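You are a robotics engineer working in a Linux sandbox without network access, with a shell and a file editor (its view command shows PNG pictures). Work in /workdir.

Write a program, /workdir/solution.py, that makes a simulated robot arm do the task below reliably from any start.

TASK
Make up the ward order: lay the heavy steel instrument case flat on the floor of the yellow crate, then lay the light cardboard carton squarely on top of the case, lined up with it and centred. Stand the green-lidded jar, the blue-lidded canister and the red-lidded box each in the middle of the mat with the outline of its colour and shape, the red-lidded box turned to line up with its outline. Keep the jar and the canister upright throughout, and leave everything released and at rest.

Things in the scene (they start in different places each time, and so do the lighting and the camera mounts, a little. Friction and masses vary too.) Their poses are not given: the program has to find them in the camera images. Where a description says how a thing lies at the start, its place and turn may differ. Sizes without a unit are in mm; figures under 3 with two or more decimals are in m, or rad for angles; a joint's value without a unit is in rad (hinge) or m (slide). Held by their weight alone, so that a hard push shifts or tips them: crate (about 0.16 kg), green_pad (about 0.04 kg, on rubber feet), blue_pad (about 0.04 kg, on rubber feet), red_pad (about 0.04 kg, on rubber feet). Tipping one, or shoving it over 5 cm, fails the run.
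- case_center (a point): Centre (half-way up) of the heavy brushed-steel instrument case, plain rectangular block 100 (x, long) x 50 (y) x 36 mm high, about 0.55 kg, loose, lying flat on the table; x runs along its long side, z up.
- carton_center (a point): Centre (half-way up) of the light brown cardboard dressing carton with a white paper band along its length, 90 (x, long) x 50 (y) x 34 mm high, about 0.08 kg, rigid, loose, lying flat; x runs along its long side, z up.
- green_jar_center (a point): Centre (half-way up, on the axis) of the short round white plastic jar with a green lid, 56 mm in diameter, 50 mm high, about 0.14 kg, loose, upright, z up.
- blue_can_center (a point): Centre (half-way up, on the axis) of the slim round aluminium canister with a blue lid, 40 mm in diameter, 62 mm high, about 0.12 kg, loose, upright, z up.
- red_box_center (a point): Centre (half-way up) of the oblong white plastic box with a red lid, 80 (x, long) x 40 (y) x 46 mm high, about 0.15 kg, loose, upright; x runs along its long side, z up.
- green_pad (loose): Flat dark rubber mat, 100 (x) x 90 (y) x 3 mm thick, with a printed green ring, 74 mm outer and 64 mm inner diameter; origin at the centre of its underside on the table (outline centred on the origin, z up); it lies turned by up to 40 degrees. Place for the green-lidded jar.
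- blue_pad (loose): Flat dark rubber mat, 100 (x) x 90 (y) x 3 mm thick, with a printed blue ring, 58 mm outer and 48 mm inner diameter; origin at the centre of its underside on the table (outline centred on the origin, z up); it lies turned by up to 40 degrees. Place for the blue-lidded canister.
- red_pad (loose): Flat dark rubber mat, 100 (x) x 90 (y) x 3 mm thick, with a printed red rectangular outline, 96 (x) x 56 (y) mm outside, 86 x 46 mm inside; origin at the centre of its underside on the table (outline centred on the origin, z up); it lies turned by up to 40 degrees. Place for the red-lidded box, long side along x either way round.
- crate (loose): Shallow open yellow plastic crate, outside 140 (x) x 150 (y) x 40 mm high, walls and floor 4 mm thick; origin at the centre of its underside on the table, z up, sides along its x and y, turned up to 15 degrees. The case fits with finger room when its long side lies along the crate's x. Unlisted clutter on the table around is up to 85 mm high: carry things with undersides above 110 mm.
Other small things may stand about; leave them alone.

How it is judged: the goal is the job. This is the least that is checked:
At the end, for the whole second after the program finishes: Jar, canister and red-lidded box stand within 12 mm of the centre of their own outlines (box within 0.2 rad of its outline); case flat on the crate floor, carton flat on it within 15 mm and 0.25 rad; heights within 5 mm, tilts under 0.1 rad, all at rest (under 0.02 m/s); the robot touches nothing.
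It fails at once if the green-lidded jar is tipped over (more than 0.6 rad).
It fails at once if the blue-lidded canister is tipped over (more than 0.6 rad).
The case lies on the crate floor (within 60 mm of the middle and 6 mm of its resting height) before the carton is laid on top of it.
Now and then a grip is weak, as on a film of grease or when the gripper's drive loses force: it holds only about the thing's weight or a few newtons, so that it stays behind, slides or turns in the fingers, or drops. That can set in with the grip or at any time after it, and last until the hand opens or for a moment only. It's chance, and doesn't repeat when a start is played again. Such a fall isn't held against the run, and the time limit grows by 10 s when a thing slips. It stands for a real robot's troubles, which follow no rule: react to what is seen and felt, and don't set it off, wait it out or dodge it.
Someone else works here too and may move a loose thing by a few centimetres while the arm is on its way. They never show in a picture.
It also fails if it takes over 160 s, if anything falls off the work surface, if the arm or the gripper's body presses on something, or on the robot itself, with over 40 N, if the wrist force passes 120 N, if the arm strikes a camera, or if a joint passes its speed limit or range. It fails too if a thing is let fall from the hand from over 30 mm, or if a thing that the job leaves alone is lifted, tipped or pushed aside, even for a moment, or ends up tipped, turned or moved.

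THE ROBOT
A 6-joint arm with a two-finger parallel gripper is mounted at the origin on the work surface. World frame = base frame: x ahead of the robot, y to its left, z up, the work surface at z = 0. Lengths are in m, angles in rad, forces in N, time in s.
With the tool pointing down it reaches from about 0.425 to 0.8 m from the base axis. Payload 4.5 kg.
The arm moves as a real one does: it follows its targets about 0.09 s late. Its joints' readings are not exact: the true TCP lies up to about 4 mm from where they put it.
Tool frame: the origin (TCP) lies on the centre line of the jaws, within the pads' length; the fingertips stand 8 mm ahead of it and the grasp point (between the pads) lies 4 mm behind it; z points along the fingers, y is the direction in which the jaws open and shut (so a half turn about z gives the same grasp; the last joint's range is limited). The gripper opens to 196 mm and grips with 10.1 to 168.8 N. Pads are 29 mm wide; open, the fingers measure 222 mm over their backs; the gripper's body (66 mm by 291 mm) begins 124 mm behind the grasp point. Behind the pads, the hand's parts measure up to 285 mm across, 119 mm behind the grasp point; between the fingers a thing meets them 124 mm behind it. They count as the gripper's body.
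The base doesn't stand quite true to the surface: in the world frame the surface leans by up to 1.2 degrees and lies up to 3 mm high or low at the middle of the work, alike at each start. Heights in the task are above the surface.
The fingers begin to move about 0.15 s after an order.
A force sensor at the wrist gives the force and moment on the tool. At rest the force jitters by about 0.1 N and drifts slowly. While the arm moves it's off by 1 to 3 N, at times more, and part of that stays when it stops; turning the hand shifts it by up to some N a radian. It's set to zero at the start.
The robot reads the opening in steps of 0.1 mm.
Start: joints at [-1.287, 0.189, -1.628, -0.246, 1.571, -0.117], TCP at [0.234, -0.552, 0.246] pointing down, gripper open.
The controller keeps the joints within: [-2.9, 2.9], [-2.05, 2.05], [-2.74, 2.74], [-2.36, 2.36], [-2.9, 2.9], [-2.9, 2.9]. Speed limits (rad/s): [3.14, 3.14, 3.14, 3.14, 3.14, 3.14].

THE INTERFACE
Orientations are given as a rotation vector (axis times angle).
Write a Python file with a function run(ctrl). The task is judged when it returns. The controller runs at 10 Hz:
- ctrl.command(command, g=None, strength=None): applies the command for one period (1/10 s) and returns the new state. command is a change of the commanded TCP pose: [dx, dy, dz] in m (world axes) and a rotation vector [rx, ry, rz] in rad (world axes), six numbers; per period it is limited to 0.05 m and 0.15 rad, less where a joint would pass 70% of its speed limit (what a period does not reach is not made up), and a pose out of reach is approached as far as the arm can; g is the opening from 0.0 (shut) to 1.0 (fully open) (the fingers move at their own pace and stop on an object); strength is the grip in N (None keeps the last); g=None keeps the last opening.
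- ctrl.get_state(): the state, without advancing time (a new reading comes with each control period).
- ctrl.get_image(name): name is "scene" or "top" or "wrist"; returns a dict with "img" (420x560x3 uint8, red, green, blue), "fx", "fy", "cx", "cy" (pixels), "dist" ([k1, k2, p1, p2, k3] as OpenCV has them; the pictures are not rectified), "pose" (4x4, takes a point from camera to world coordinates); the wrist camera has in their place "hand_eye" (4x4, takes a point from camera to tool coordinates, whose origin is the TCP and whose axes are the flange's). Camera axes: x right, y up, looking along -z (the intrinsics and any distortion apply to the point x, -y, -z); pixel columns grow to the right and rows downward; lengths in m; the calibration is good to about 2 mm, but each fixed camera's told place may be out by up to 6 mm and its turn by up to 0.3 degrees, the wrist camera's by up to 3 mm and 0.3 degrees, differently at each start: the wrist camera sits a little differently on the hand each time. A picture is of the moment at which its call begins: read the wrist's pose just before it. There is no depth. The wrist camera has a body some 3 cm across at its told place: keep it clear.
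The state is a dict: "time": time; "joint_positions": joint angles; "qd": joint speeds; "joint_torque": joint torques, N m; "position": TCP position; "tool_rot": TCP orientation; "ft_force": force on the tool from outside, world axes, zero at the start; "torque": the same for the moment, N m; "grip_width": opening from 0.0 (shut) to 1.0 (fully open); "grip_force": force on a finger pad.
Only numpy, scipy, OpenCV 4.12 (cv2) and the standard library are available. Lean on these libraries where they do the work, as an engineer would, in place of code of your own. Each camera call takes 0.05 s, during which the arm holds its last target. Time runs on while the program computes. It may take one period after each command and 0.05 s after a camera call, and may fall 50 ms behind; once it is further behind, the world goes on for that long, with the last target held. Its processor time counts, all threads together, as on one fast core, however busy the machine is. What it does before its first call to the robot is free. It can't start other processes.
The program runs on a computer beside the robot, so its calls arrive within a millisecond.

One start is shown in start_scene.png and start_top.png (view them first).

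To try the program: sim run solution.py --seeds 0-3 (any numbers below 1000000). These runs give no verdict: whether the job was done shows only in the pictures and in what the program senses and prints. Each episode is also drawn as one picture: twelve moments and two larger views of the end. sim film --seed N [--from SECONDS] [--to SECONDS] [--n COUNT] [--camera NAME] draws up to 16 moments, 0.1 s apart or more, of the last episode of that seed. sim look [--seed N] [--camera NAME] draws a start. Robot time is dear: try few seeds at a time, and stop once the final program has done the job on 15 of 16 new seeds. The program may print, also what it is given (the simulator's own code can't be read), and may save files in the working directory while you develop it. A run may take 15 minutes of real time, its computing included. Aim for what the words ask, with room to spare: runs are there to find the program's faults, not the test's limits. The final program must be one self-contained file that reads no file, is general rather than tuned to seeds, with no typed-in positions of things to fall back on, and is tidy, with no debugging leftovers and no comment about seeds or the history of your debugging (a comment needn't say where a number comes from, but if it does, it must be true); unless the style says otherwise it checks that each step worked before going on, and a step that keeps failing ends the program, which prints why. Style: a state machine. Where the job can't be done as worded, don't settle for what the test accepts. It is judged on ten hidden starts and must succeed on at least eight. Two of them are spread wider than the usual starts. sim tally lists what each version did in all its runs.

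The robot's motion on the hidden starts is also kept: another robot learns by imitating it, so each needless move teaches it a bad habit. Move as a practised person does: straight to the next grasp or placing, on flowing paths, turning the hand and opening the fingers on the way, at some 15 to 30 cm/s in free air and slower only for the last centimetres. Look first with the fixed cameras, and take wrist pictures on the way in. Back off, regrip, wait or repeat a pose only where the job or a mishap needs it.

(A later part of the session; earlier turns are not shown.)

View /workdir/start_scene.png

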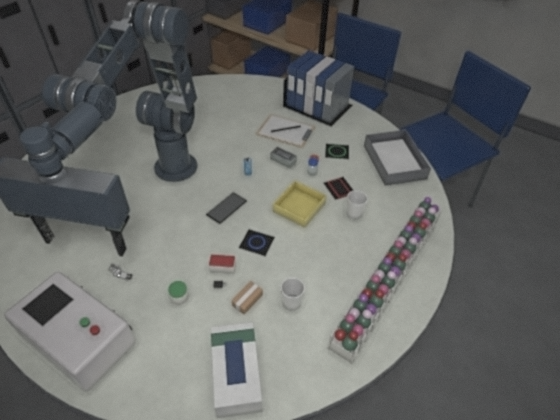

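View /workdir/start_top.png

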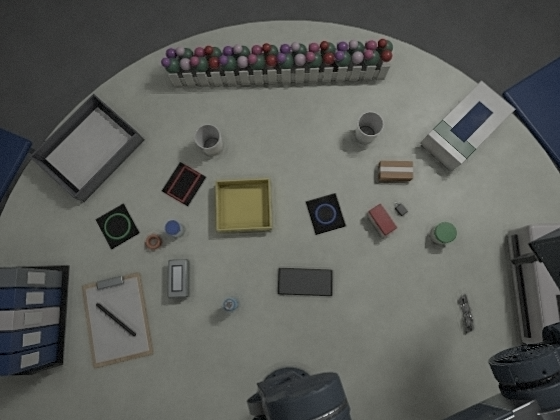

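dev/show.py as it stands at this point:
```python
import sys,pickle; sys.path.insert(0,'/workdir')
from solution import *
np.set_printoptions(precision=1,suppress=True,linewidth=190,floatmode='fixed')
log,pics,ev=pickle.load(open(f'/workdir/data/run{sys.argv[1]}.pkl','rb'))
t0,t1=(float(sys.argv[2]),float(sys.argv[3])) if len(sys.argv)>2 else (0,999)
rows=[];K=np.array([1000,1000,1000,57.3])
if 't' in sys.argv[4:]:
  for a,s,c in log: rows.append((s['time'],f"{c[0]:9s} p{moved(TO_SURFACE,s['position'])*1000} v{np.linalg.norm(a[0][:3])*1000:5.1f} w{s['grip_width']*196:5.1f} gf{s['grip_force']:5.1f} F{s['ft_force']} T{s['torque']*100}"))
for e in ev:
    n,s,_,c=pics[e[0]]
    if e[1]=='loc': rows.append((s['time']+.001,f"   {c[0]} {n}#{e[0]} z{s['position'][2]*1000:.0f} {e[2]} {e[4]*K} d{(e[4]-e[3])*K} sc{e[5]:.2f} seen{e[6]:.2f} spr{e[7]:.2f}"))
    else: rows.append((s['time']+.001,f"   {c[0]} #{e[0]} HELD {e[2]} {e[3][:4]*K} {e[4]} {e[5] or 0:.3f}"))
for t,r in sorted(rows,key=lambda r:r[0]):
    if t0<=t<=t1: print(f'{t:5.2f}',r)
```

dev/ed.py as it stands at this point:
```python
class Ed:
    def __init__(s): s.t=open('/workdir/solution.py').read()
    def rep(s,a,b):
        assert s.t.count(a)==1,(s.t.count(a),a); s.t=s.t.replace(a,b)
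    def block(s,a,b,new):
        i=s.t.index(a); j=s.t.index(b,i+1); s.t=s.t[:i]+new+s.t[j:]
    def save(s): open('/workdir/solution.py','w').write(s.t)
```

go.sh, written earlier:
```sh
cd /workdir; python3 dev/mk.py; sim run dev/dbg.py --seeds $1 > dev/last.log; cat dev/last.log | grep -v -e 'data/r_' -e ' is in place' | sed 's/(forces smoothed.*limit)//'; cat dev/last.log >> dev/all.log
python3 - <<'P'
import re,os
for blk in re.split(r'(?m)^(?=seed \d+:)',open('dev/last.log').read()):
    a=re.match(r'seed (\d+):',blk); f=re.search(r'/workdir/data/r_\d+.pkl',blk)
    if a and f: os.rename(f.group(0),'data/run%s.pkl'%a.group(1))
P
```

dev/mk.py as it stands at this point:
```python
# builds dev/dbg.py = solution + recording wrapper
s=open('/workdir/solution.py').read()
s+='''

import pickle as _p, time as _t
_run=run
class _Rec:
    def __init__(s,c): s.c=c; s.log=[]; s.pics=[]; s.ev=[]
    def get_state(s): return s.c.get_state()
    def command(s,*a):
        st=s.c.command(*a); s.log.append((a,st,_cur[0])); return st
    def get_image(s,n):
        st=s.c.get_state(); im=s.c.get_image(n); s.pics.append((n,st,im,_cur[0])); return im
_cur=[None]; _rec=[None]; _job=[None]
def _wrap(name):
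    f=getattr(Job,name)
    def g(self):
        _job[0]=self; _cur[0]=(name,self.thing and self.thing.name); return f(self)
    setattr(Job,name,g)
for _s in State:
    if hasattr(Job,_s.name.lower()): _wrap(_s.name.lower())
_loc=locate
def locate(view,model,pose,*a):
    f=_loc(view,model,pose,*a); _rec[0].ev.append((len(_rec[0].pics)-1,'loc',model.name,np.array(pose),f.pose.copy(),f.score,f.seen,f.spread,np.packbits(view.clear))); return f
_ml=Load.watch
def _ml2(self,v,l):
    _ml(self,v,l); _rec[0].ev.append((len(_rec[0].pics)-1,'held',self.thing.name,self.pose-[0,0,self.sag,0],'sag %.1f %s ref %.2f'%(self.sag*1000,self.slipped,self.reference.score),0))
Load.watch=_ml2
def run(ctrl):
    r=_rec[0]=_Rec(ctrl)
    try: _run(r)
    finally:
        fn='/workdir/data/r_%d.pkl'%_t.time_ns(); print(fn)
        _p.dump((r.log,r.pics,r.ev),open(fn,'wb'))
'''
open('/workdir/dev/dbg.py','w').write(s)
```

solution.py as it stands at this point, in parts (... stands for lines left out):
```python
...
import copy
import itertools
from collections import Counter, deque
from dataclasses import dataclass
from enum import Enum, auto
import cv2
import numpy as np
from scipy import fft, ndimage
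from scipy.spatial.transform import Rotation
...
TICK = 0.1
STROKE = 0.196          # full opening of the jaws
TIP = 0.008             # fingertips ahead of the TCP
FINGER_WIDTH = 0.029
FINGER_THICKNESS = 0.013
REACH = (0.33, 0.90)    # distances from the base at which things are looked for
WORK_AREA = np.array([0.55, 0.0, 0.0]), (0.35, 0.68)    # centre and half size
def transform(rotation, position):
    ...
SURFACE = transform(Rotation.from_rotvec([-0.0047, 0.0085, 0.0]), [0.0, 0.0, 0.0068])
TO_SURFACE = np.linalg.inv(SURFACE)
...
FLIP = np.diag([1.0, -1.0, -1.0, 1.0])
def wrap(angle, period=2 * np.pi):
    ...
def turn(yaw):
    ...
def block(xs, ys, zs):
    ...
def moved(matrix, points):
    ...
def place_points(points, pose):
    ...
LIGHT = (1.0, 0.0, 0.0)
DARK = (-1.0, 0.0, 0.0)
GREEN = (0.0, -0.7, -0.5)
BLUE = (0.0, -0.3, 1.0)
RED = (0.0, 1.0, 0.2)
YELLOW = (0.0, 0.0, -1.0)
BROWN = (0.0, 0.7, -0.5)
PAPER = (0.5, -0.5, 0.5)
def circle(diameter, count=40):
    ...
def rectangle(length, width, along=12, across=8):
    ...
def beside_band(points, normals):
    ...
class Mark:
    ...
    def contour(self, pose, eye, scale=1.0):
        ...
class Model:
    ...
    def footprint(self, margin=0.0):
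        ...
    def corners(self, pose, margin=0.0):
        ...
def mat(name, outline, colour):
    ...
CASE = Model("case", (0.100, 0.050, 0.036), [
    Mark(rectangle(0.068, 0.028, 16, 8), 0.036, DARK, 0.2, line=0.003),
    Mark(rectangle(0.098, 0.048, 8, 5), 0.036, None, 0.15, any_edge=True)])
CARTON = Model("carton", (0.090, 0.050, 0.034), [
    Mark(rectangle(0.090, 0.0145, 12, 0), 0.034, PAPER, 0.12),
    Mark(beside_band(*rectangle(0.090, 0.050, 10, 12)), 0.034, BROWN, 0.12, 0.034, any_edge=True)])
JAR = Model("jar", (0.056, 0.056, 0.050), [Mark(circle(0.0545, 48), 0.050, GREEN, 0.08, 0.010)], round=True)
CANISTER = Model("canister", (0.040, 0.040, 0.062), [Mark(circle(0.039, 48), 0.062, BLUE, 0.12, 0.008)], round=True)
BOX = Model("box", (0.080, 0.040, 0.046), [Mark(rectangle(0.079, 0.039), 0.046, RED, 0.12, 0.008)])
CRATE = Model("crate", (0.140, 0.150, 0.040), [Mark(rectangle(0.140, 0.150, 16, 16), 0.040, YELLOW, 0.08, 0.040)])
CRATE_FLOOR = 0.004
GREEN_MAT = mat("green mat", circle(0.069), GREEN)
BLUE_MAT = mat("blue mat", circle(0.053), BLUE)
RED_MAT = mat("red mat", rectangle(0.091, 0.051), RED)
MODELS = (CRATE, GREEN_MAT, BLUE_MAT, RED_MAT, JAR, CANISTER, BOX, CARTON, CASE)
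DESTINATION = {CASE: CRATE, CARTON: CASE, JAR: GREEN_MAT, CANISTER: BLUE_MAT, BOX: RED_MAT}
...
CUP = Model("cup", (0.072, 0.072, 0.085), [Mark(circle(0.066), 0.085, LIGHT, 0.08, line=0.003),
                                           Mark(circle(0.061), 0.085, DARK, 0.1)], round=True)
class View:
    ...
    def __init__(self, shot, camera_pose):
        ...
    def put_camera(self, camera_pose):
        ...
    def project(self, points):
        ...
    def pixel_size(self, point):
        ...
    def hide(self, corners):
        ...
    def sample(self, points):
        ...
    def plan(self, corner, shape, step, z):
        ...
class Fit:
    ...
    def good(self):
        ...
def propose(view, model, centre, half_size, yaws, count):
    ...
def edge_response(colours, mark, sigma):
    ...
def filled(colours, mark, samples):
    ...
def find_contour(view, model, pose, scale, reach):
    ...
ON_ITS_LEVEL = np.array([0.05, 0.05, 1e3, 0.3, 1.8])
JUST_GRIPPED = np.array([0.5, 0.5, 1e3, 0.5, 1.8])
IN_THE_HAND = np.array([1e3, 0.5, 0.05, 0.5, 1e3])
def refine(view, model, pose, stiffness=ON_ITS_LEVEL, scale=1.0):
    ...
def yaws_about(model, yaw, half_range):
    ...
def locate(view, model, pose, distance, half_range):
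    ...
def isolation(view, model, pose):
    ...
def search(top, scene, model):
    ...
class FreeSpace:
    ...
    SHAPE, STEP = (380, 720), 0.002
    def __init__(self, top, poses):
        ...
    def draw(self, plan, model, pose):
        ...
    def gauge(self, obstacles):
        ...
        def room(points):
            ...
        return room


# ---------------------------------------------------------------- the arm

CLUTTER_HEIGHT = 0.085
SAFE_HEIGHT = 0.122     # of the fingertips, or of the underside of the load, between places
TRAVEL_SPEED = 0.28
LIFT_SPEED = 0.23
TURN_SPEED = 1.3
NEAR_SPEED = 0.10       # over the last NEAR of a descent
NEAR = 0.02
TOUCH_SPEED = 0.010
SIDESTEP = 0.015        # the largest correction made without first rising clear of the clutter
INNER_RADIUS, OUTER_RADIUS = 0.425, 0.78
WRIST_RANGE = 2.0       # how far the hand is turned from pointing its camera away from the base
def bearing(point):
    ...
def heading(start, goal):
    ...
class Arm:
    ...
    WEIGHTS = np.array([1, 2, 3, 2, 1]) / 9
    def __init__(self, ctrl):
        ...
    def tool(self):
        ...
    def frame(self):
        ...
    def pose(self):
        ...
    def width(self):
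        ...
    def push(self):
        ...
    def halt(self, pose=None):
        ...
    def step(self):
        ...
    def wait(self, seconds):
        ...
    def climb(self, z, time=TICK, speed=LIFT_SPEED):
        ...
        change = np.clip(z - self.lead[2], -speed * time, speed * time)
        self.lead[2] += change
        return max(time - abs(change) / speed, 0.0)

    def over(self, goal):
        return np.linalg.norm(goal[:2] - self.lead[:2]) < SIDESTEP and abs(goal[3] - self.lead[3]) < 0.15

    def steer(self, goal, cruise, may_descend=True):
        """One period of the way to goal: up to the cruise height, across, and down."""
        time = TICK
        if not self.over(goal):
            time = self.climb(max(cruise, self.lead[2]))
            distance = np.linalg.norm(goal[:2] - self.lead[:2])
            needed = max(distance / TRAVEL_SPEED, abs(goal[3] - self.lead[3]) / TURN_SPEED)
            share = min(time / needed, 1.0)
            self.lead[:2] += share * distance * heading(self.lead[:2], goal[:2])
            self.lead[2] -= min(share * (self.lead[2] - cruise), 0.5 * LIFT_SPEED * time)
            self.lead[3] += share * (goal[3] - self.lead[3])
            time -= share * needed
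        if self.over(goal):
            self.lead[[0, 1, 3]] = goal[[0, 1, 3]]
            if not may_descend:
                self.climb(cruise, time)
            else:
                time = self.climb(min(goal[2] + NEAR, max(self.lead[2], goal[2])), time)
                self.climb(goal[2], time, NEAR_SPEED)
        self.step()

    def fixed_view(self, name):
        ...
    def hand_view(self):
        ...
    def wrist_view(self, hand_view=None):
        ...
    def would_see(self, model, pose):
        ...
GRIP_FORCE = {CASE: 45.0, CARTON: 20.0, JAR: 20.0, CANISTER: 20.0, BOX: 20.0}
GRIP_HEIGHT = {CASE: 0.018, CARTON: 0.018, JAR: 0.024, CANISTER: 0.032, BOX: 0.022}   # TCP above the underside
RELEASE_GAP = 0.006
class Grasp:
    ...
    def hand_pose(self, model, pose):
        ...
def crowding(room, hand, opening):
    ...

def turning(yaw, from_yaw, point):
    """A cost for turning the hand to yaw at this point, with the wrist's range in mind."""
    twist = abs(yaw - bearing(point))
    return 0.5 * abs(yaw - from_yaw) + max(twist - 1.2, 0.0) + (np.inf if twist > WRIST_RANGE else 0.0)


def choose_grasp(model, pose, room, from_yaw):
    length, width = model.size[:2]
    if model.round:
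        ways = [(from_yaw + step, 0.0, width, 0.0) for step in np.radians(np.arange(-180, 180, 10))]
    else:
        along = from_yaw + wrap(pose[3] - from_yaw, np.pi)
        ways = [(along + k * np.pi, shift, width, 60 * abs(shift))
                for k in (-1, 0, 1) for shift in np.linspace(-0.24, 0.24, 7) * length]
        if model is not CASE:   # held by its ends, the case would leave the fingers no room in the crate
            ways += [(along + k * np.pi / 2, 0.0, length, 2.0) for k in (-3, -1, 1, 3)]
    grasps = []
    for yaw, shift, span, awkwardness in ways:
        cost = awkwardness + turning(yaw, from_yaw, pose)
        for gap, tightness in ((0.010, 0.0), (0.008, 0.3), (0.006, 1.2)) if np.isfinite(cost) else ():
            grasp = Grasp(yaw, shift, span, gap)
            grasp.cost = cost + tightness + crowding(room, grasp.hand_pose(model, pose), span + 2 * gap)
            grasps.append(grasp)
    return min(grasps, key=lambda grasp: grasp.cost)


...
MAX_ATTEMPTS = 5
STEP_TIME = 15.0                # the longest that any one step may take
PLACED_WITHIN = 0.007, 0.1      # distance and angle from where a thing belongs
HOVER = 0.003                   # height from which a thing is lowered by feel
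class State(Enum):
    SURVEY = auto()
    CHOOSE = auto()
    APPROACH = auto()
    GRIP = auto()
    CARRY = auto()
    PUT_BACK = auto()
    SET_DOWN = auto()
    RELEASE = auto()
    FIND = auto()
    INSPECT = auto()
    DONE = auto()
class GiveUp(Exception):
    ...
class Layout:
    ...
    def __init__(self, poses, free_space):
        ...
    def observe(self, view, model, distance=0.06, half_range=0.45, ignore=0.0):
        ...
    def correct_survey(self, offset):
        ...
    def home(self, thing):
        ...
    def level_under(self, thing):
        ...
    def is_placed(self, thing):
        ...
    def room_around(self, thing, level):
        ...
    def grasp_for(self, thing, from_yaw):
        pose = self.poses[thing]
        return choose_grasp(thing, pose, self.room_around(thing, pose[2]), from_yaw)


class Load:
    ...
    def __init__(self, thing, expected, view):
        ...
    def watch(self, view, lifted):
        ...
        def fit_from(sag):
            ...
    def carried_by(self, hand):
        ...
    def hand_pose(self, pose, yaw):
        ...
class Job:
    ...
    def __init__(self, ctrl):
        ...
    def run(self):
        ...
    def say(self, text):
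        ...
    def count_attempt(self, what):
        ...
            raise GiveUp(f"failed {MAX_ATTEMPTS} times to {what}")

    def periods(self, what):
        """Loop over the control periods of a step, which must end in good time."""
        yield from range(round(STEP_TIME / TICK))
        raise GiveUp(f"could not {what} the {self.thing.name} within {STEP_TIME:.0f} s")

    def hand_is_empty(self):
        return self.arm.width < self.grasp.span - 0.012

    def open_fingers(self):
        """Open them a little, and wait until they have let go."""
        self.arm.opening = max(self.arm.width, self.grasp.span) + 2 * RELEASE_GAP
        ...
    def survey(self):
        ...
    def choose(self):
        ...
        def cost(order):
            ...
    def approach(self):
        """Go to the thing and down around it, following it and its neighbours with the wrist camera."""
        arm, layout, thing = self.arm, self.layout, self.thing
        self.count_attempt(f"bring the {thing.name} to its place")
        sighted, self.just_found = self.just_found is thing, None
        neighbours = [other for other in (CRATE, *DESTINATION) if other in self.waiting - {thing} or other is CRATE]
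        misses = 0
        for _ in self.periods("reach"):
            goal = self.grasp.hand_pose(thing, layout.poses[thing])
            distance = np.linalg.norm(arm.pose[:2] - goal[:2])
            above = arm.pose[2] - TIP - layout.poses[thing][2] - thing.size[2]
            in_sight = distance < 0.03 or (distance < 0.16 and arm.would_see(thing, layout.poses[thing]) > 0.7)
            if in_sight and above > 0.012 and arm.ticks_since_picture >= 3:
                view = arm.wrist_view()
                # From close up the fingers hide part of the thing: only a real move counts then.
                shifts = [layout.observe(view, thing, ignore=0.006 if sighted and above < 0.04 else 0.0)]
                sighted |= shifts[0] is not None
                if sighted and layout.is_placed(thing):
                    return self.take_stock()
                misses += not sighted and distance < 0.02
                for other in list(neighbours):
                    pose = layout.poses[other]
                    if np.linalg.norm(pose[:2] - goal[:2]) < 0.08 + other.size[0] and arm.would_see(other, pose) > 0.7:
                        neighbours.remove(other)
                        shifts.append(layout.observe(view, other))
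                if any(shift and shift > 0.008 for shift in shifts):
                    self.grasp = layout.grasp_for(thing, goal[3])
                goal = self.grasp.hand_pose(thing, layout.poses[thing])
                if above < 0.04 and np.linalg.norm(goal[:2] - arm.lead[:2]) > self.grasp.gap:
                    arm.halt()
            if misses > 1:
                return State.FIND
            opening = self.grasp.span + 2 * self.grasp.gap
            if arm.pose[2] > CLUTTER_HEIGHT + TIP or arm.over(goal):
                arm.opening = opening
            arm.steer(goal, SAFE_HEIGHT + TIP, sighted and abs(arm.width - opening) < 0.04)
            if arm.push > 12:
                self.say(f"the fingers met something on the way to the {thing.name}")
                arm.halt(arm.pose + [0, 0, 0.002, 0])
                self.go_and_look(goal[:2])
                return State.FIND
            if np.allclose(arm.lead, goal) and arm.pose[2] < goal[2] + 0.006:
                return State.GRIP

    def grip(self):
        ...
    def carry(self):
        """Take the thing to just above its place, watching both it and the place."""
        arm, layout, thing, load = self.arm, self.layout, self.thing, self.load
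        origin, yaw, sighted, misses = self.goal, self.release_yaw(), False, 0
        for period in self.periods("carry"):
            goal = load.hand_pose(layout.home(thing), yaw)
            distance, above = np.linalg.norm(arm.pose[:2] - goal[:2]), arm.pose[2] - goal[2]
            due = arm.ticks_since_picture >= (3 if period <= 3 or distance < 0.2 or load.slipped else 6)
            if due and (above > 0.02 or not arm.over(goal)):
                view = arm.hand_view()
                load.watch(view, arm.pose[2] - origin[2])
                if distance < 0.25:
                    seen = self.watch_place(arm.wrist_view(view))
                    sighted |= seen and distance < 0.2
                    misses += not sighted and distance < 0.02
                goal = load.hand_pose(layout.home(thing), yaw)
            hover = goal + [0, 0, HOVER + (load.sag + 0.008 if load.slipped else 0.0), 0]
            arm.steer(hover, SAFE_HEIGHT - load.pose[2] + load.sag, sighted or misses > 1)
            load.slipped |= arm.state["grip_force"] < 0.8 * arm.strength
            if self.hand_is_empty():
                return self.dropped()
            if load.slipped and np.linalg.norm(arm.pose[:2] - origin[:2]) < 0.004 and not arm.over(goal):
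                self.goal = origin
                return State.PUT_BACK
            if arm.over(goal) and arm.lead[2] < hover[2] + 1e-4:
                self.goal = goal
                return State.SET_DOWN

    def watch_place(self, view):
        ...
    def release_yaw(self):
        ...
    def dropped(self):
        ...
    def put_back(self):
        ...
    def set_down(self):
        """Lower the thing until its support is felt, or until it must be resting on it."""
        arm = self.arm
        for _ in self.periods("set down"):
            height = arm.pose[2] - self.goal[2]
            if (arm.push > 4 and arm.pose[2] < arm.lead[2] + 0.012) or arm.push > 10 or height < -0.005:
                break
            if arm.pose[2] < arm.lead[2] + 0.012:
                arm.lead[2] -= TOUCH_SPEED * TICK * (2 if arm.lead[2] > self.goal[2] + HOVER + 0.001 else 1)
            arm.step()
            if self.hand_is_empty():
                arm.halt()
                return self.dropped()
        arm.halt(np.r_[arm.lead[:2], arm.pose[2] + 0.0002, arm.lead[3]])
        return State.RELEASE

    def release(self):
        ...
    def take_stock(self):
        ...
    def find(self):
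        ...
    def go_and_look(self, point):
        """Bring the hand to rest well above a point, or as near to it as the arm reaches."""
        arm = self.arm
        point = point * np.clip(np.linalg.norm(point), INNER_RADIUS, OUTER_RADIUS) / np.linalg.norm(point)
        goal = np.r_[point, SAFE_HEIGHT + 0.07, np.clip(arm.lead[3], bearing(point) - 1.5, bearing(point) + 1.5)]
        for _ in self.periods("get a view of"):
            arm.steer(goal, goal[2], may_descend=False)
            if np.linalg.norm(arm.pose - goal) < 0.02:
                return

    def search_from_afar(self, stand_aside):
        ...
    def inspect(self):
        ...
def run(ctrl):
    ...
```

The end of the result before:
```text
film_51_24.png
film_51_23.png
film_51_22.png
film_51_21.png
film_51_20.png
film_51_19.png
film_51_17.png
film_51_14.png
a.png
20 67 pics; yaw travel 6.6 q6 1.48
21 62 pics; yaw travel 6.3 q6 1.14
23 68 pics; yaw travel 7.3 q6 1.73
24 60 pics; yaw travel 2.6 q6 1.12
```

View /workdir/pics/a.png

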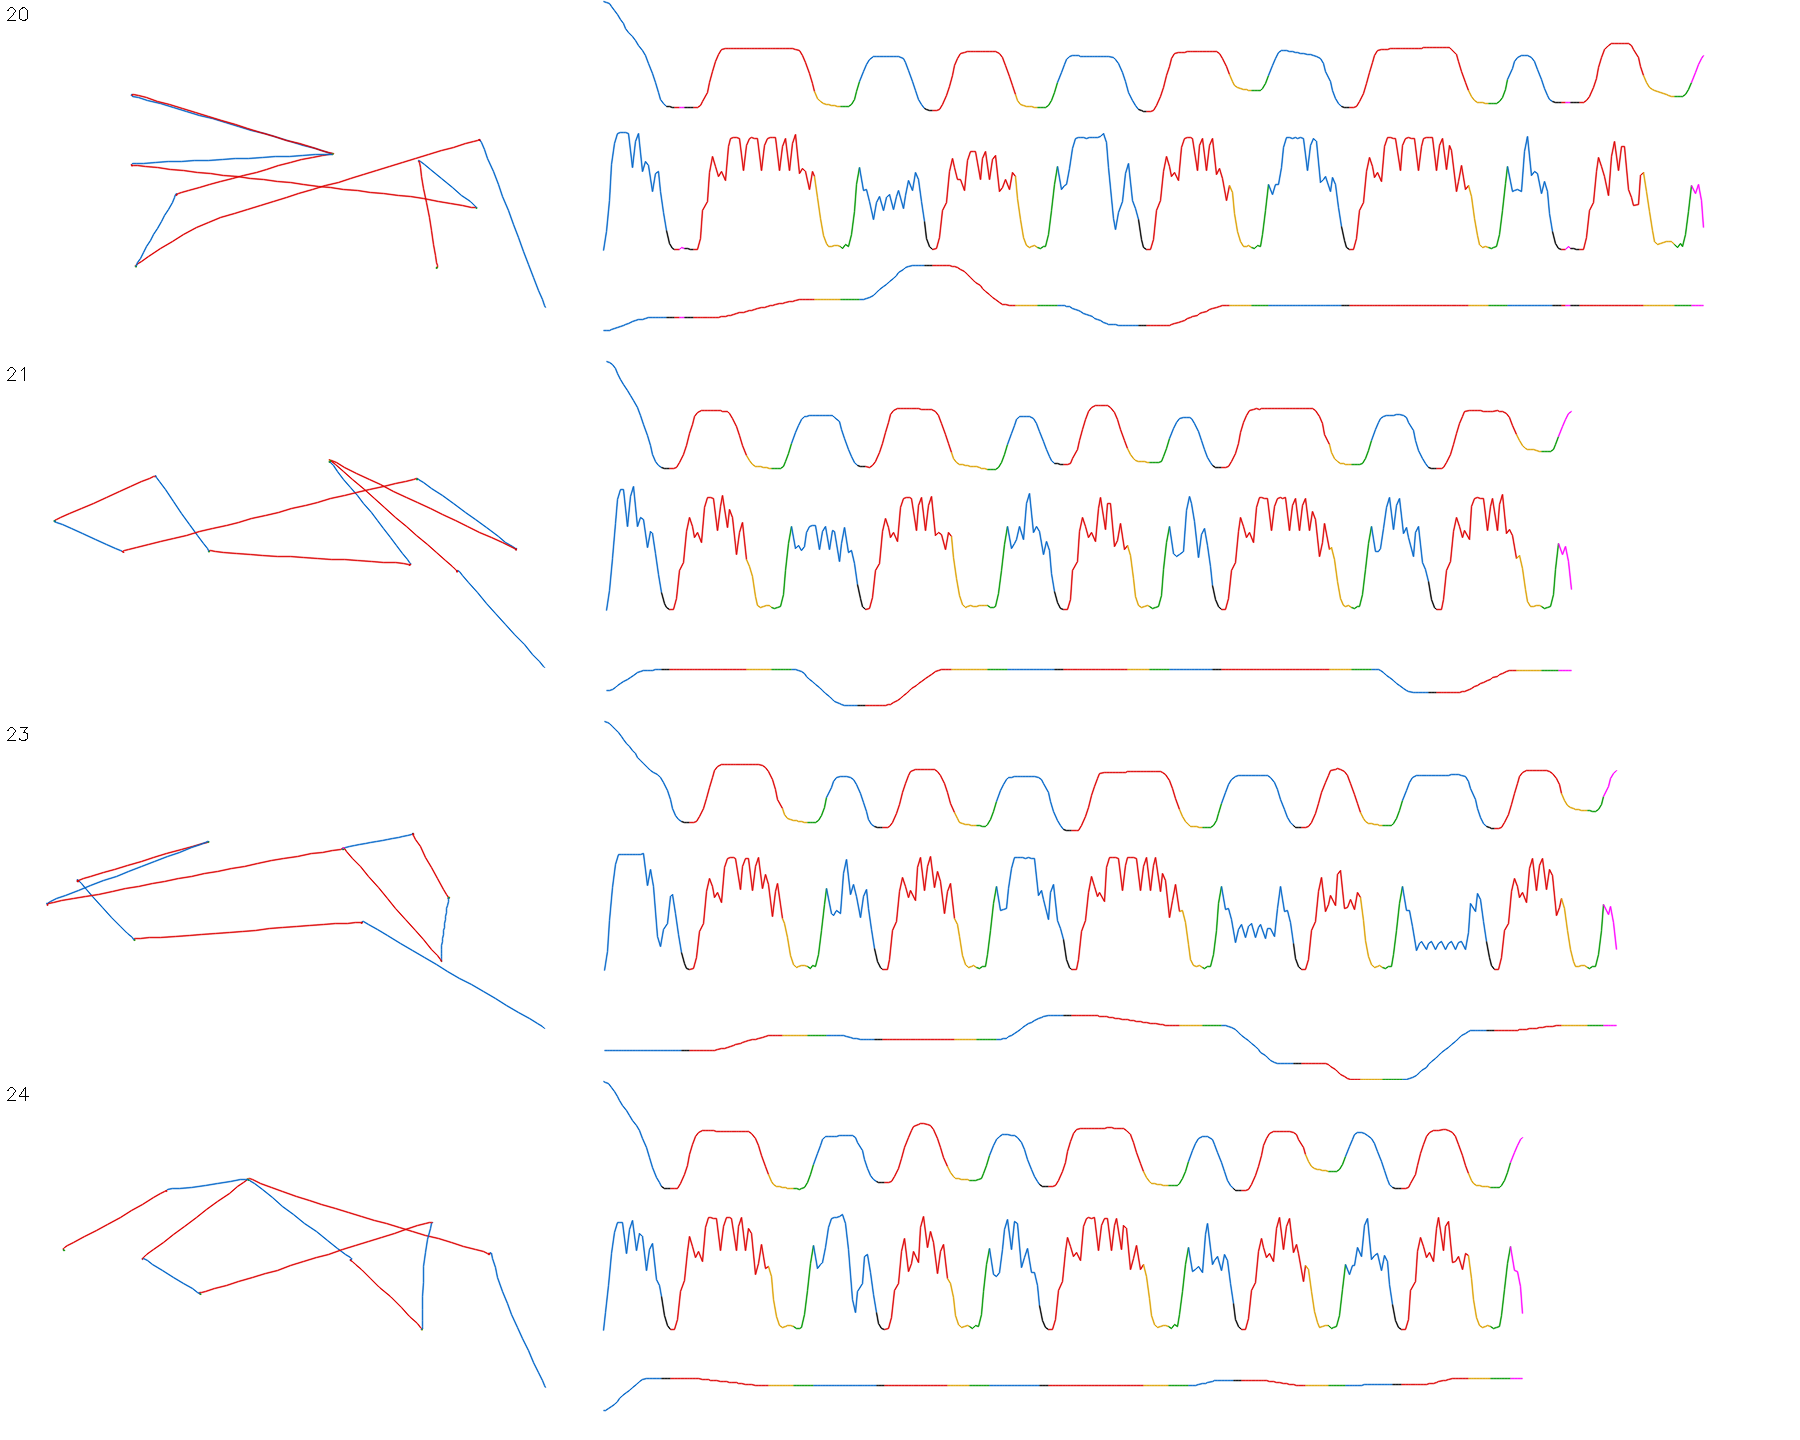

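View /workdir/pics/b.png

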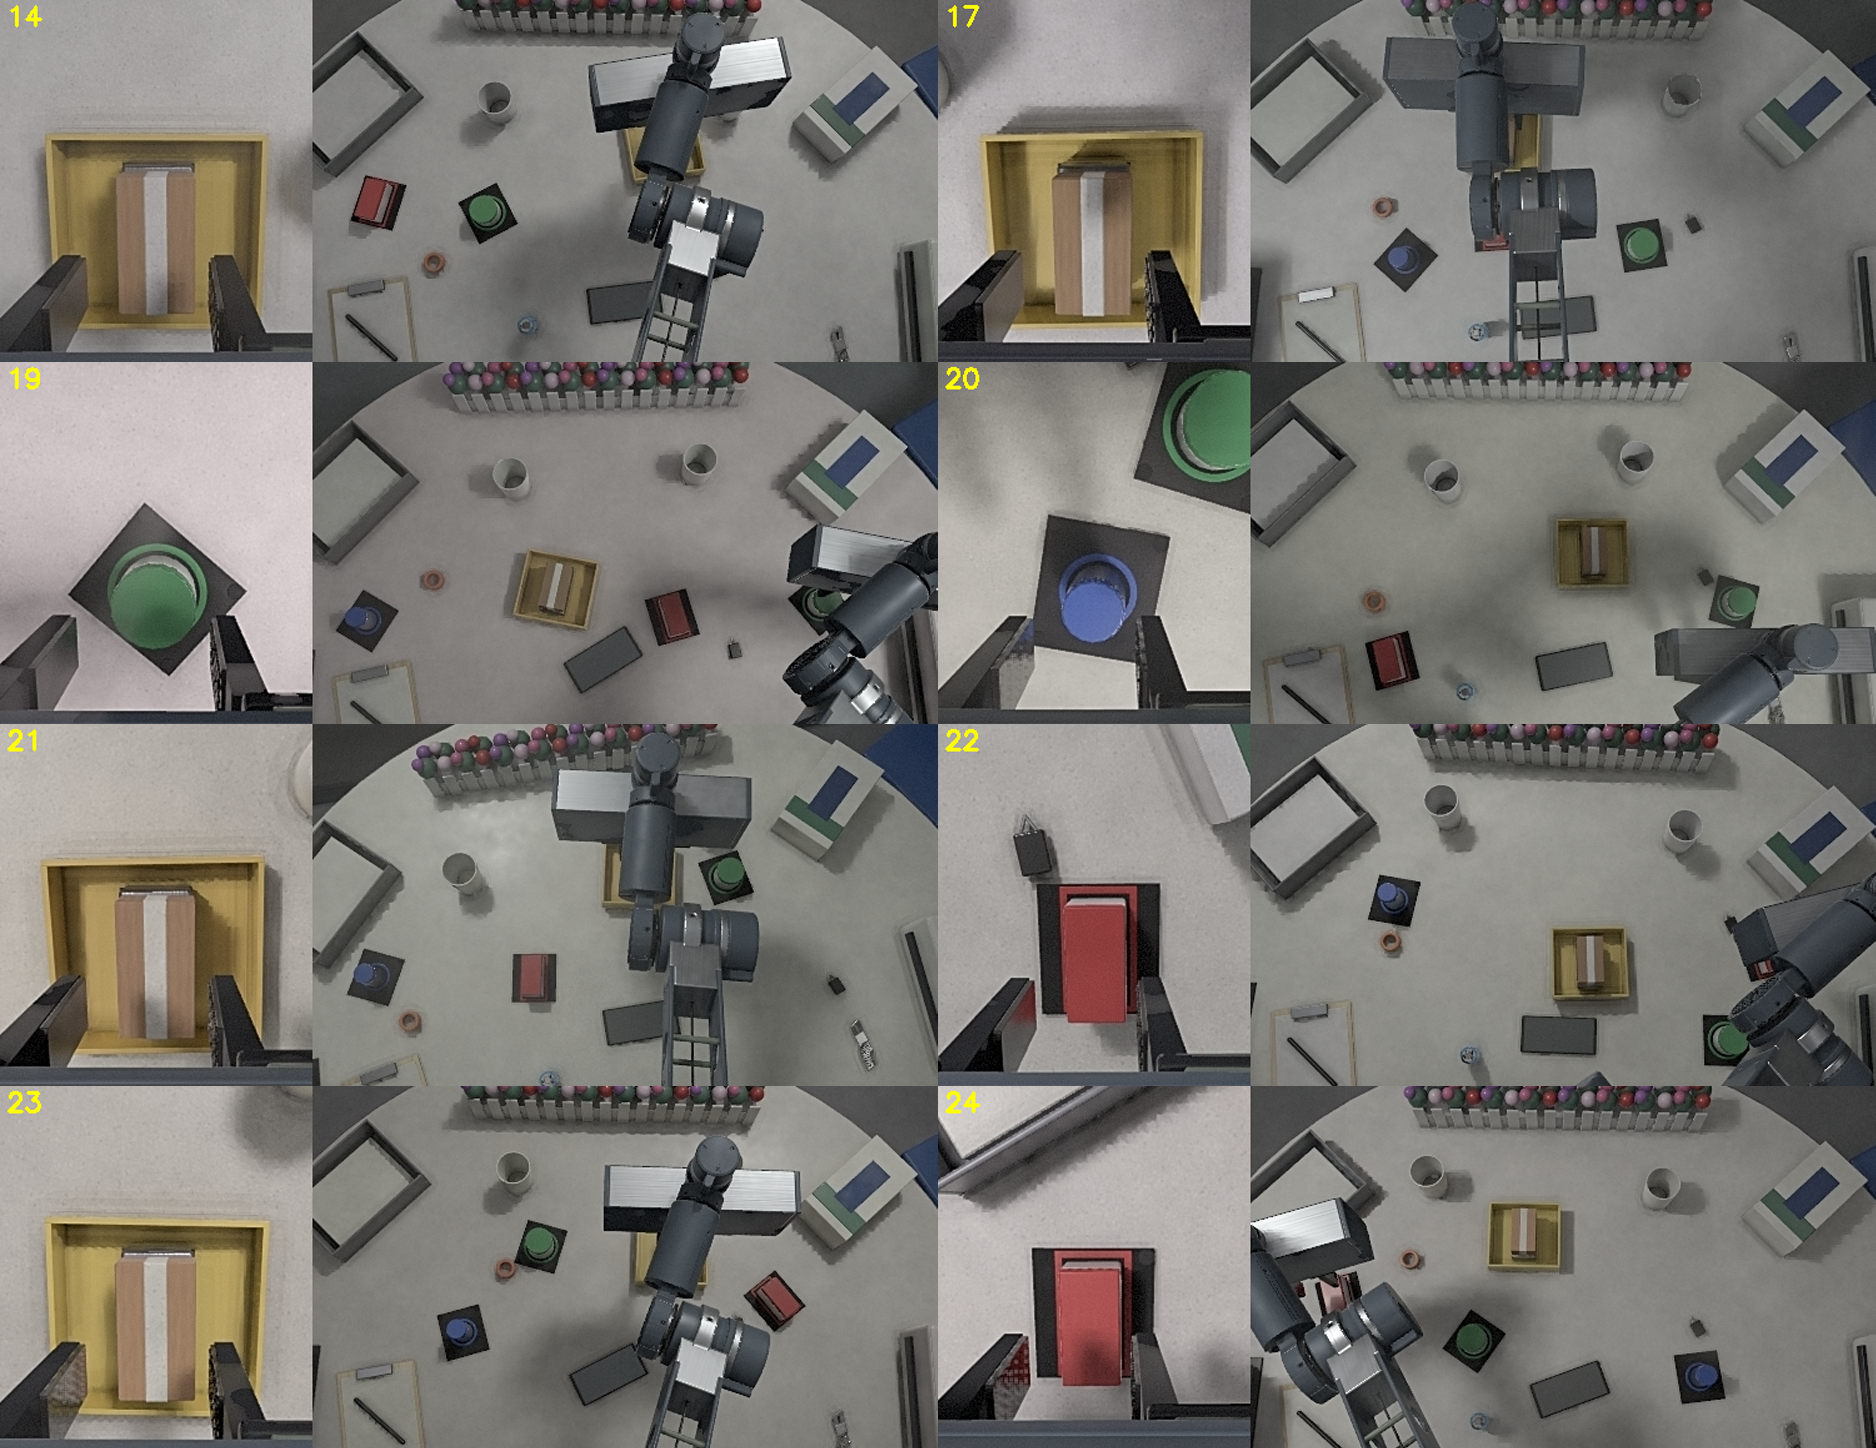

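```bash
cd /workdir; python3 - <<'E'
import pickle,numpy as np
for r in (14,17,19,20,21,22,23,24,11,13,15,16,18):
    log,pics,ev=pickle.load(open(f'/workdir/data/run{r}.pkl','rb'))
    print(r,[(round(s['time'],1),c[0][:3],c[1][:3],round(s['grip_force'],1)) for a,s,c in log if c[0] in('carry','set_down') and s['grip_force']<.9*a[2]][:12],[(round(pics[e[0]][1]['time'],1),e[2],e[4]) for e in ev if e[1]=='held' and 'True' in e[4]][:4])
E
python3 dev/show.py 20 36 39.4 t | cut -c1-120; python3 dev/show.py 21 11 15 t | cut -c1-120
```

```text
14 [] []
17 [(32.3, 'car', 'car', 8.7)] []
19 [] []
20 [(3.5, 'car', 'box', 15.1), (35.2, 'car', 'can', 14.8), (37.4, 'car', 'can', 7.6)] [(37.6, 'canister', 'sag 7.7 True ref 0.89')]
21 [] []
22 [(3.5, 'car', 'jar', 5.0)] []
23 [] []
24 [] []
11 [(10.9, 'car', 'cas', 30.1), (19.3, 'car', 'car', 2.4)] []
13 [] []
15 [(17.5, 'car', 'jar', 7.2)] []
16 [] []
18 [(29.1, 'set', 'car', 6.3)] []
36.04 carry     p[ 515.7 -289.3   45.9] v 15.3 w 39.4 gf 20.0 F[-1.3 -1.1 -3.6] T[ 1.4 -1.8 -0.9]
36.04    carry #59 HELD canister [ -1.9  -0.0 -32.8   0.5] sag 0.0 False ref 0.89 0.000
36.04    carry wrist#59 z50 blue mat [ 311.1 -329.5   -0.0   -9.6] d[0.0 0.0 0.0 0.0] sc0.00 seen0.00 sprinf
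36.19 carry     p[ 515.9 -289.6   63.6] v 20.4 w 39.4 gf 20.0 F[-1.0 -0.4 -4.8] T[ 4.0  2.2 -0.8]
36.29 carry     p[ 515.7 -289.7   83.2] v 23.0 w 39.4 gf 20.0 F[ 1.0 -0.0 -1.7] T[-1.8 -3.3 -0.8]
36.39 carry     p[ 515.8 -290.1  106.3] v 21.4 w 39.4 gf 20.0 F[-1.1 -1.0 -0.2] T[ -0.1 -10.7  -0.9]
36.49 carry     p[ 512.6 -290.7  126.9] v 18.5 w 39.4 gf 20.0 F[-0.4 -0.5  0.1] T[  0.7 -14.8  -1.1]
36.59 carry     p[ 503.6 -292.7  142.6] v 18.7 w 39.4 gf 20.0 F[ 0.8 -0.7  0.5] T[  1.5 -21.9  -0.4]
36.59    carry #60 HELD canister [ -1.9  -0.0 -32.8   0.5] sag 0.0 False ref 0.89 0.000
36.59    carry wrist#60 z147 blue mat [ 311.1 -329.5   -0.0   -9.6] d[0.0 0.0 0.0 0.0] sc0.00 seen0.00 sprinf
36.74 carry     p[ 485.7 -296.3  152.1] v 23.3 w 39.4 gf 20.0 F[ 1.5 -0.6 -2.1] T[  6.5 -34.1  -0.9]
36.84 carry     p[ 462.9 -300.4  154.4] v 27.0 w 39.4 gf 20.0 F[1.5 0.0 1.5] T[  0.2 -11.0  -1.9]
36.94 carry     p[ 436.1 -305.4  155.0] v 28.0 w 39.4 gf 20.0 F[-0.3  0.3 -0.4] T[-1.3 -3.8 -0.1]
36.94    carry #61 HELD canister [ -1.9  -0.0 -32.8   0.5] sag 0.0 False ref 0.89 0.000
36.94    carry wrist#61 z160 blue mat [ 367.9 -390.4    0.0  -21.5] d[ 56.8 -61.0   0.0 -11.9] sc0.37 seen0.46 spr0.59
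37.09 carry     p[ 406.9 -311.3  155.1] v 28.0 w 39.4 gf 20.0 F[2.5 0.4 0.5] T[  7.8 -41.7  -0.9]
37.19 carry     p[ 381.4 -316.2  155.0] v 27.1 w 39.4 gf 20.0 F[-0.8 -1.3 -2.4] T[-0.7 -2.8 -0.5]
37.29 carry     p[ 356.1 -321.3  155.1] v 23.1 w 39.4 gf 20.0 F[-1.0 -1.0 -1.0] T[ 0.2  7.5 -2.3]
37.29    carry #62 HELD canister [ -1.9  -0.0 -32.8   0.5] sag 0.0 False ref 0.89 0.000
37.29    carry wrist#62 z160 blue mat [ 309.4 -326.2   -0.0  -10.6] d[-1.7  3.3 -0.0 -1.1] sc1.00 seen0.18 spr0.64
37.44 carry     p[ 333.8 -325.7  154.5] v 16.3 w 39.7 gf  7.6 F[ 1.7 -0.4  0.2] T[  3.5 -19.6  -0.2]
37.54 carry     p[ 321.3 -327.5  150.3] v 11.0 w 39.4 gf 20.0 F[-2.1 -0.6  0.1] T[-2.0 11.3 -1.3]
37.64 carry     p[ 314.8 -328.2  141.3] v 15.6 w 39.4 gf 20.0 F[-1.2 -1.8  0.5] T[-5.5  7.9 -1.6]
37.64    carry #63 HELD canister [ -1.9  -0.0 -40.5   0.5] sag 7.7 True ref 0.89 0.000
37.64    carry wrist#63 z147 blue mat [ 309.6 -326.5   -0.0  -10.5] d[ 0.2 -0.3 -0.0  0.2] sc0.99 seen0.56 spr0.32
37.79 carry     p[ 312.2 -327.7  124.3] v 19.7 w 39.4 gf 20.0 F[-0.6 -0.8  2.6] T[-5.9 -4.4 -2.4]
37.89 carry     p[ 312.0 -327.3  105.8] v 20.1 w 39.4 gf 20.0 F[-0.4  0.6 -0.5] T[ 1.6 -1.4 -1.9]
37.99 carry     p[ 311.5 -326.6   86.5] v 15.9 w 39.4 gf 20.0 F[-0.7 -0.6 -0.8] T[ 2.6  1.2 -1.1]
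38.09 set_down  p[ 311.4 -326.4   71.8] v 10.6 w 39.4 gf 20.0 F[-1.5  0.4 -1.8] T[ 2.7  0.9 -0.7]
38.19 set_down  p[ 311.4 -326.4   62.3] v  5.7 w 39.4 gf 20.0 F[-0.8  0.5 -1.2] T[ 1.9  0.3 -1.7]
38.29 set_down  p[ 311.5 -326.5   57.3] v  2.4 w 39.4 gf 20.0 F[-0.8 -0.3 -1.4] T[ 1.5  0.1 -1.5]
38.39 set_down  p[ 311.6 -326.6   55.1] v  1.2 w 39.4 gf 20.0 F[-0.9 -0.5 -0.8] T[ 0.6 -1.5 -1.5]
38.49 set_down  p[ 311.7 -326.8   53.8] v  1.3 w 39.4 gf 20.0 F[-1.1 -0.8 -0.9] T[ 0.5 -1.1 -1.7]
38.59 set_down  p[ 311.7 -326.7   52.3] v  1.8 w 39.4 gf 20.0 F[-0.9 -0.6 -1.0] T[ 0.3 -0.9 -1.5]
38.69 set_down  p[ 311.6 -326.7   50.3] v  2.0 w 39.4 gf 20.0 F[-0.7 -0.8 -0.7] T[ 0.3 -1.2 -0.2]
38.79 set_down  p[ 311.6 -326.6   48.2] v  2.0 w 39.4 gf 20.0 F[-1.0 -0.5 -0.7] T[ 1.0 -1.2 -1.3]
38.89 set_down  p[ 311.6 -326.6   46.1] v  2.0 w 39.4 gf 20.0 F[-1.0 -0.7 -1.0] T[ 0.9 -1.4 -1.6]
38.99 set_down  p[ 311.5 -326.6   44.1] v  2.0 w 39.4 gf 20.0 F[-1.1 -0.7 -1.3] T[-0.1 -1.4 -1.4]
39.09 set_down  p[ 312.5 -327.4   43.3] v  1.9 w 39.4 gf 20.0 F[-7.8  9.8 28.0] T[328.2 192.0  -4.3]
39.19 release   p[ 312.8 -327.9   43.3] v  2.9 w 39.4 gf 20.0 F[-3.3  2.3 17.5] T[105.6  68.2  -5.4]
39.29 release   p[ 311.7 -326.6   43.1] v  0.0 w 44.3 gf  0.0 F[-1.3 -1.2  0.1] T[ 1.4  0.6 -1.2]
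39.39 release   p[ 311.2 -325.9   43.4] v  2.6 w 51.0 gf  0.0 F[-1.0 -1.2 -0.7] T[ 2.2 -0.1 -0.8]
11.00 carry     p[ 433.5 -267.9  115.7] v 18.5 w 39.9 gf 20.0 F[-1.2 -0.8 -0.9] T[-13.7  -5.6  -1.1]
11.10 carry     p[ 434.1 -258.6  131.3] v 18.6 w 39.9 gf 20.0 F[ 0.9 -2.0  0.4] T[-17.3  -5.5  -2.8]
11.20 carry     p[ 435.5 -241.8  140.7] v 23.2 w 39.9 gf 20.0 F[ 0.9 -1.3 -0.6] T[-17.2  -6.5  -0.5]
11.20    carry #20 HELD box [ -0.8  -0.7 -22.7 180.4] sag 0.0 False ref 0.86 0.000
11.35 carry     p[ 437.0 -216.5  144.5] v 27.0 w 39.9 gf 20.0 F[ 0.9 -3.6 -1.6] T[-45.1   0.8  -3.6]
11.45 carry     p[ 438.3 -190.9  144.8] v 28.0 w 39.9 gf 20.0 F[-0.2 -0.3 -2.9] T[-4.0 -3.6 -1.2]
11.55 carry     p[ 439.8 -163.0  144.8] v 28.0 w 39.9 gf 20.0 F[ 0.8  0.6 -1.5] T[ 0.5 -3.1 -2.2]
11.65 carry     p[ 441.4 -134.9  144.8] v 28.0 w 39.9 gf 20.0 F[ 0.5  1.1 -3.1] T[ 0.6 -3.1 -1.5]
11.75 carry     p[ 443.0 -107.0  144.8] v 28.0 w 39.9 gf 20.0 F[ 0.4  1.2 -1.8] T[ 0.2 -2.8 -1.5]
11.85 carry     p[444.5 -79.1 144.8] v 28.0 w 39.9 gf 20.0 F[ 0.5  0.1 -1.6] T[ 0.9 -3.2 -1.7]
11.85    carry #21 HELD box [ -0.8  -0.7 -22.7 180.4] sag 0.0 False ref 0.86 0.000
11.85    carry wrist#21 z148 red mat [455.6 148.0  -0.0  -9.6] d[0.0 0.0 0.0 0.0] sc0.00 seen0.00 sprinf
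12.00 carry     p[446.2 -49.2 144.8] v 28.0 w 39.9 gf 20.0 F[-0.3 -2.5 -0.7] T[-45.6  -0.2  -3.7]
12.10 carry     p[447.7 -23.2 144.9] v 28.0 w 39.9 gf 20.0 F[ 0.4 -0.7  0.0] T[-5.7 -5.2 -0.4]
12.20 carry     p[448.7   4.8 144.8] v 28.0 w 39.9 gf 20.0 F[-0.8  0.8 -2.3] T[-2.1 -1.7 -1.4]
12.20    carry #22 HELD box [ -0.8  -0.7 -22.7 180.4] sag 0.0 False ref 0.86 0.000
12.20    carry wrist#22 z148 red mat [458.1 147.5  -0.0 -10.2] d[ 2.5 -0.5  0.0 -0.6] sc1.00 seen0.29 spr0.78
12.35 carry     p[449.9  34.8 144.6] v 28.0 w 39.9 gf 20.0 F[ 0.0 -3.3 -1.1] T[-45.4  -1.9  -1.7]
12.45 carry     p[451.6  60.9 144.6] v 29.1 w 39.9 gf 20.0 F[-0.0 -1.7 -1.7] T[-7.6 -2.0 -2.8]
12.55 carry     p[453.7  89.2 144.0] v 27.1 w 39.9 gf 20.0 F[ 0.2  1.2 -1.0] T[ 4.9 -3.7 -1.5]
12.55    carry #23 HELD box [ -0.8  -0.7 -22.7 180.4] sag 0.0 False ref 0.86 0.000
12.55    carry wrist#23 z147 red mat [458.1 147.1  -0.0 -10.0] d[-0.0 -0.4 -0.0  0.2] sc1.00 seen0.38 spr0.56
12.70 carry     p[455.9 116.7 140.0] v 23.1 w 39.9 gf 20.0 F[-0.5 -1.2 -0.9] T[-32.5  -4.2  -2.1]
12.80 carry     p[458.4 133.9 131.3] v 19.1 w 39.9 gf 20.0 F[0.5 2.8 0.4] T[ 18.8 -10.3   0.6]
12.90 carry     p[459.7 143.8 115.2] v 20.8 w 39.9 gf 20.0 F[ 1.4  1.2 -0.3] T[15.8 -6.9 -0.6]
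12.90    carry #24 HELD box [ -0.8  -0.7 -22.7 180.4] sag 0.0 False ref 0.86 0.000
12.90    carry wrist#24 z117 red mat [457.9 147.6  -0.0 -10.3] d[-0.2  0.5 -0.0 -0.3] sc1.00 seen0.35 spr0.50
13.05 carry     p[459.7 147.4  92.9] v 21.8 w 39.9 gf 20.0 F[0.2 0.3 1.6] T[  5.5 -10.5   0.2]
13.15 carry     p[459.9 147.5  73.4] v 19.2 w 39.9 gf 20.0 F[ 0.2  0.6 -1.8] T[ 0.3 -2.0  0.1]
13.25 carry     p[459.1 147.4  55.1] v 14.2 w 39.9 gf 20.0 F[-1.1  0.1 -2.1] T[-0.4 -1.0 -0.3]
13.35 set_down  p[458.9 147.4  42.1] v  9.0 w 39.9 gf 20.0 F[ 0.6  0.4 -2.6] T[ 0.3  1.4 -1.3]
13.45 set_down  p[458.8 147.4  34.2] v  4.2 w 39.9 gf 20.0 F[-0.2  0.6 -2.2] T[-0.3  0.4 -1.2]
13.55 set_down  p[459.0 147.6  30.6] v  1.6 w 39.9 gf 20.0 F[ 0.1 -0.3 -1.8] T[ 2.1 -1.0  0.2]
13.65 set_down  p[459.1 147.8  29.2] v  0.5 w 39.9 gf 20.0 F[ 0.5  0.1 -1.4] T[ 1.1 -1.1 -2.7]
13.75 set_down  p[459.1 147.9  28.6] v  0.7 w 39.9 gf 20.0 F[ 0.6  0.1 -1.7] T[ 0.9 -1.9 -1.8]
13.85 set_down  p[459.0 148.0  27.8] v  0.9 w 39.9 gf 20.0 F[ 0.4 -0.1 -1.4] T[ 1.2 -2.0 -0.6]
13.95 set_down  p[458.9 148.0  26.8] v  1.0 w 39.9 gf 20.0 F[ 0.3  0.1 -1.5] T[ 1.9 -0.9 -0.7]
14.05 set_down  p[459.0 148.1  25.8] v  1.0 w 39.9 gf 20.0 F[-0.1 -0.4  1.9] T[-16.7  18.7  -1.6]
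14.15 set_down  p[459.3 148.0  25.0] v  1.0 w 39.9 gf 20.0 F[ 0.8 -0.5  2.5] T[-12.2   0.9  -1.0]
14.25 set_down  p[459.2 148.0  23.9] v  1.0 w 39.9 gf 20.0 F[0.5 0.8 2.4] T[ 9.7 -4.8 -2.0]
14.35 set_down  p[459.1 148.0  22.8] v  1.0 w 39.9 gf 20.0 F[0.4 1.0 1.8] T[21.8 -7.6 -2.0]
14.45 set_down  p[459.0 148.0  21.7] v  1.0 w 39.9 gf 20.0 F[0.5 1.5 1.7] T[32.9 -9.6 -3.3]
14.55 set_down  p[459.0 148.0  20.7] v  1.0 w 39.9 gf 20.0 F[0.4 2.0 2.2] T[38.7 -9.6 -2.8]
14.65 release   p[458.9 148.0  20.2] v  1.2 w 39.9 gf 20.0 F[0.8 1.2 1.3] T[ 28.7 -17.4  -1.7]
14.75 release   p[458.3 147.9  20.1] v  0.0 w 44.6 gf  0.0 F[-0.1  0.0 -0.2] T[-0.7  0.6 -0.7]
14.85 release   p[457.7 147.8  20.6] v  2.6 w 51.2 gf  0.0 F[-0.3  0.5 -0.2] T[ 0.4  0.9 -1.4]
14.95 release   p[457.6 147.8  24.6] v  7.7 w 51.9 gf  0.0 F[-0.2  0.7 -1.3] T[-0.2 -1.7 -0.4]
```

```bash
cd /workdir; python3 - <<'E'
import sys; sys.path.insert(0,'dev')
from ed import Ed
e=Ed()
e.rep('TURN_SPEED = 1.3','TURN_SPEED = 1.4')
e.rep('''def steer(self, goal, cruise, may_descend=True):
        """One period of the way to goal: up to the cruise height, across, and down."""''','''def steer(self, goal, cruise, floor=None):
        """One period of the way to goal: up to the cruise height, across, and down, but not below floor."""''')
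e.rep('''            if not may_descend:
                self.climb(cruise, time)
''','''            if floor is not None:
                self.climb(floor, time)
''')
e.rep('arm.steer(goal, goal[2], may_descend=False)','arm.steer(goal, goal[2], floor=goal[2])')
e.rep('''            arm.steer(goal, SAFE_HEIGHT + TIP, sighted and abs(arm.width - opening) < 0.04)
''','''            ready = sighted and abs(arm.width - opening) < 0.04
            arm.steer(goal, SAFE_HEIGHT + TIP, None if ready else WAITING_HEIGHT + TIP)
''')
e.rep('''            in_sight = distance < 0.03 or (distance < 0.16 and arm.would_see(thing, layout.poses[thing]) > 0.7)
            if in_sight and above > 0.012 and arm.ticks_since_picture >= 3:
''','''            if above > 0.012 and self.picture_is_due(thing, goal, sighted):
''')
e.rep('''    def hand_is_empty(self):''','''    def picture_is_due(self, model, goal, sighted):
        """Each picture checks the arm for a moment, so they are taken sparingly and only if they show the model."""
        arm = self.arm
        distance = np.linalg.norm(arm.pose[:2] - goal[:2])
        if arm.over(goal):
            return arm.ticks_since_picture >= 3 and (distance < 0.04 or not sighted and self.in_sight(model))
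        return arm.ticks_since_picture >= (8 if sighted else 3) and distance < 0.16 and self.in_sight(model)

    def in_sight(self, model):
        return self.arm.would_see(model, self.layout.poses[model]) > 0.6

    def hand_is_empty(self):''')
e.rep('''                    pose = layout.poses[other]
                    if np.linalg.norm(pose[:2] - goal[:2]) < 0.08 + other.size[0] and arm.would_see(other, pose) > 0.7:
''','''                    if np.linalg.norm((layout.poses[other] - goal)[:2]) < 0.08 + other.size[0] and self.in_sight(other):
''')
e.block('            due = arm.ticks_since','            load.slipped |=','''            look_ahead = above > 0.02 and self.picture_is_due(DESTINATION[thing], goal, sighted)
            if look_ahead or period == 3 or arm.ticks_since_picture >= (3 if load.slipped else 10):
                view = arm.hand_view()
                load.watch(view, arm.pose[2] - origin[2])
                if distance < 0.2:
                    sighted |= self.watch_place(arm.wrist_view(view))
                    misses += not sighted and distance < 0.02
                goal = load.hand_pose(layout.home(thing), yaw)
            hover = goal + [0, 0, HOVER + (load.sag + 0.008 if load.slipped else 0.0), 0]
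            hang = load.sag - load.pose[2]
            arm.steer(hover, SAFE_HEIGHT + hang, None if sighted or misses > 1 else WAITING_HEIGHT + hang)
''')
e.rep('TRAVEL_SPEED = 0.28','WAITING_HEIGHT = 0.09   # of the same, over a goal that the wrist camera has yet to confirm\nTRAVEL_SPEED = 0.28')
e.rep('(arm.push > 4 and','(arm.push > 3 and')
e.rep('def choose_grasp(model, pose, room, from_yaw):\n','''def choose_grasp(model, pose, home, room, from_yaw):
    """The grasp that best leaves the fingers room and spares the hand turning, here and on the way home."""
''')
e.rep('''        cost = awkwardness + turning(yaw, from_yaw, pose)
''','''        cost = awkwardness + turning(yaw, from_yaw, pose)
        if not model.round:
            cost += min(turning(yaw + wrap(home[3] - pose[3], np.pi) + k * np.pi, yaw, home) for k in (-1, 0, 1))
''')
e.rep('choose_grasp(thing, pose, self.room_around','choose_grasp(thing, pose, self.home(thing), self.room_around')
e.rep('''        return choose_grasp(thing, pose, self.home(thing), self.room''','''        return choose_grasp(thing, pose, self.home(thing), self.room''')
e.save()
s=open('dev/mk.py').read()
s=s.replace("open('/workdir/dev/dbg.py','w')","""import os
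inj=os.environ.get('INJ')
if inj: s+=open('/workdir/dev/inj.py').read().replace('WHICH',repr(inj))
open('/workdir/dev/dbg.py','w')""")
open('dev/mk.py','w').write(s)
open('dev/inj.py','w').write('''
_c0=_Rec.command; _n=Counter()
def _cmd(s,c,g,f):
    name,tick=WHICH.split(':')
    if _cur[0] and _cur[0][0]=='carry' and _cur[0][1] in name.split(','):
        _n[_cur[0][1]]+=1
        if _n[_cur[0][1]]==int(tick): g=(_job[0].arm.width+0.004)/STROKE; print('INJECT')
        if _n[_cur[0][1]]==int(tick)+1: g=(_job[0].arm.width+0.004)/STROKE
    return _c0(s,c,g,f)
_Rec.command=_cmd
''')
E
grep -n "grasps\[order\[0\]\]" solution.py; INJ=case,carton,box:9 bash dev/go.sh 25-27
```

```text
852:            return empty_way + 0.1 * grasps[order[0]].cost
seed 25: ran (28.46 s, 0.81 s of it while the program computed)
  peaks : {'wrist_N': 10.48, 'joint_speed': 0.33}
  printed:
    INJECT
      4.7 s  the case slipped out of the fingers
      5.1 s  the case is not yet in its place
    INJECT
     21.1 s  the box slipped out of the fingers
     27.1 s  giving up: the box is nowhere to be seen standing the right way up
seed 26: ran (25.4 s, 0.9 s of it while the program computed)
  peaks : {'wrist_N': 12.11, 'joint_speed': 0.42}
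  printed:
    INJECT
     18.3 s  the case slipped out of the fingers
     24.1 s  giving up: the case is nowhere to be seen standing the right way up
seed 27: ran (19.14 s, 1.04 s of it while the program computed)
  peaks : {'wrist_N': 6.11, 'joint_speed': 0.33}; upsets: ['green_jar was moved 32 mm at 9.3 s']
  printed:
    INJECT
     12.3 s  the box slipped out of the fingers
     17.8 s  giving up: the box is nowhere to be seen standing the right way up
seed 25 drawn, picture: /workdir/pics/film_54_25.png
seed 26 drawn, picture: /workdir/pics/film_54_26.png
seed 27 drawn, picture: /workdir/pics/film_54_27.png
3 run
```

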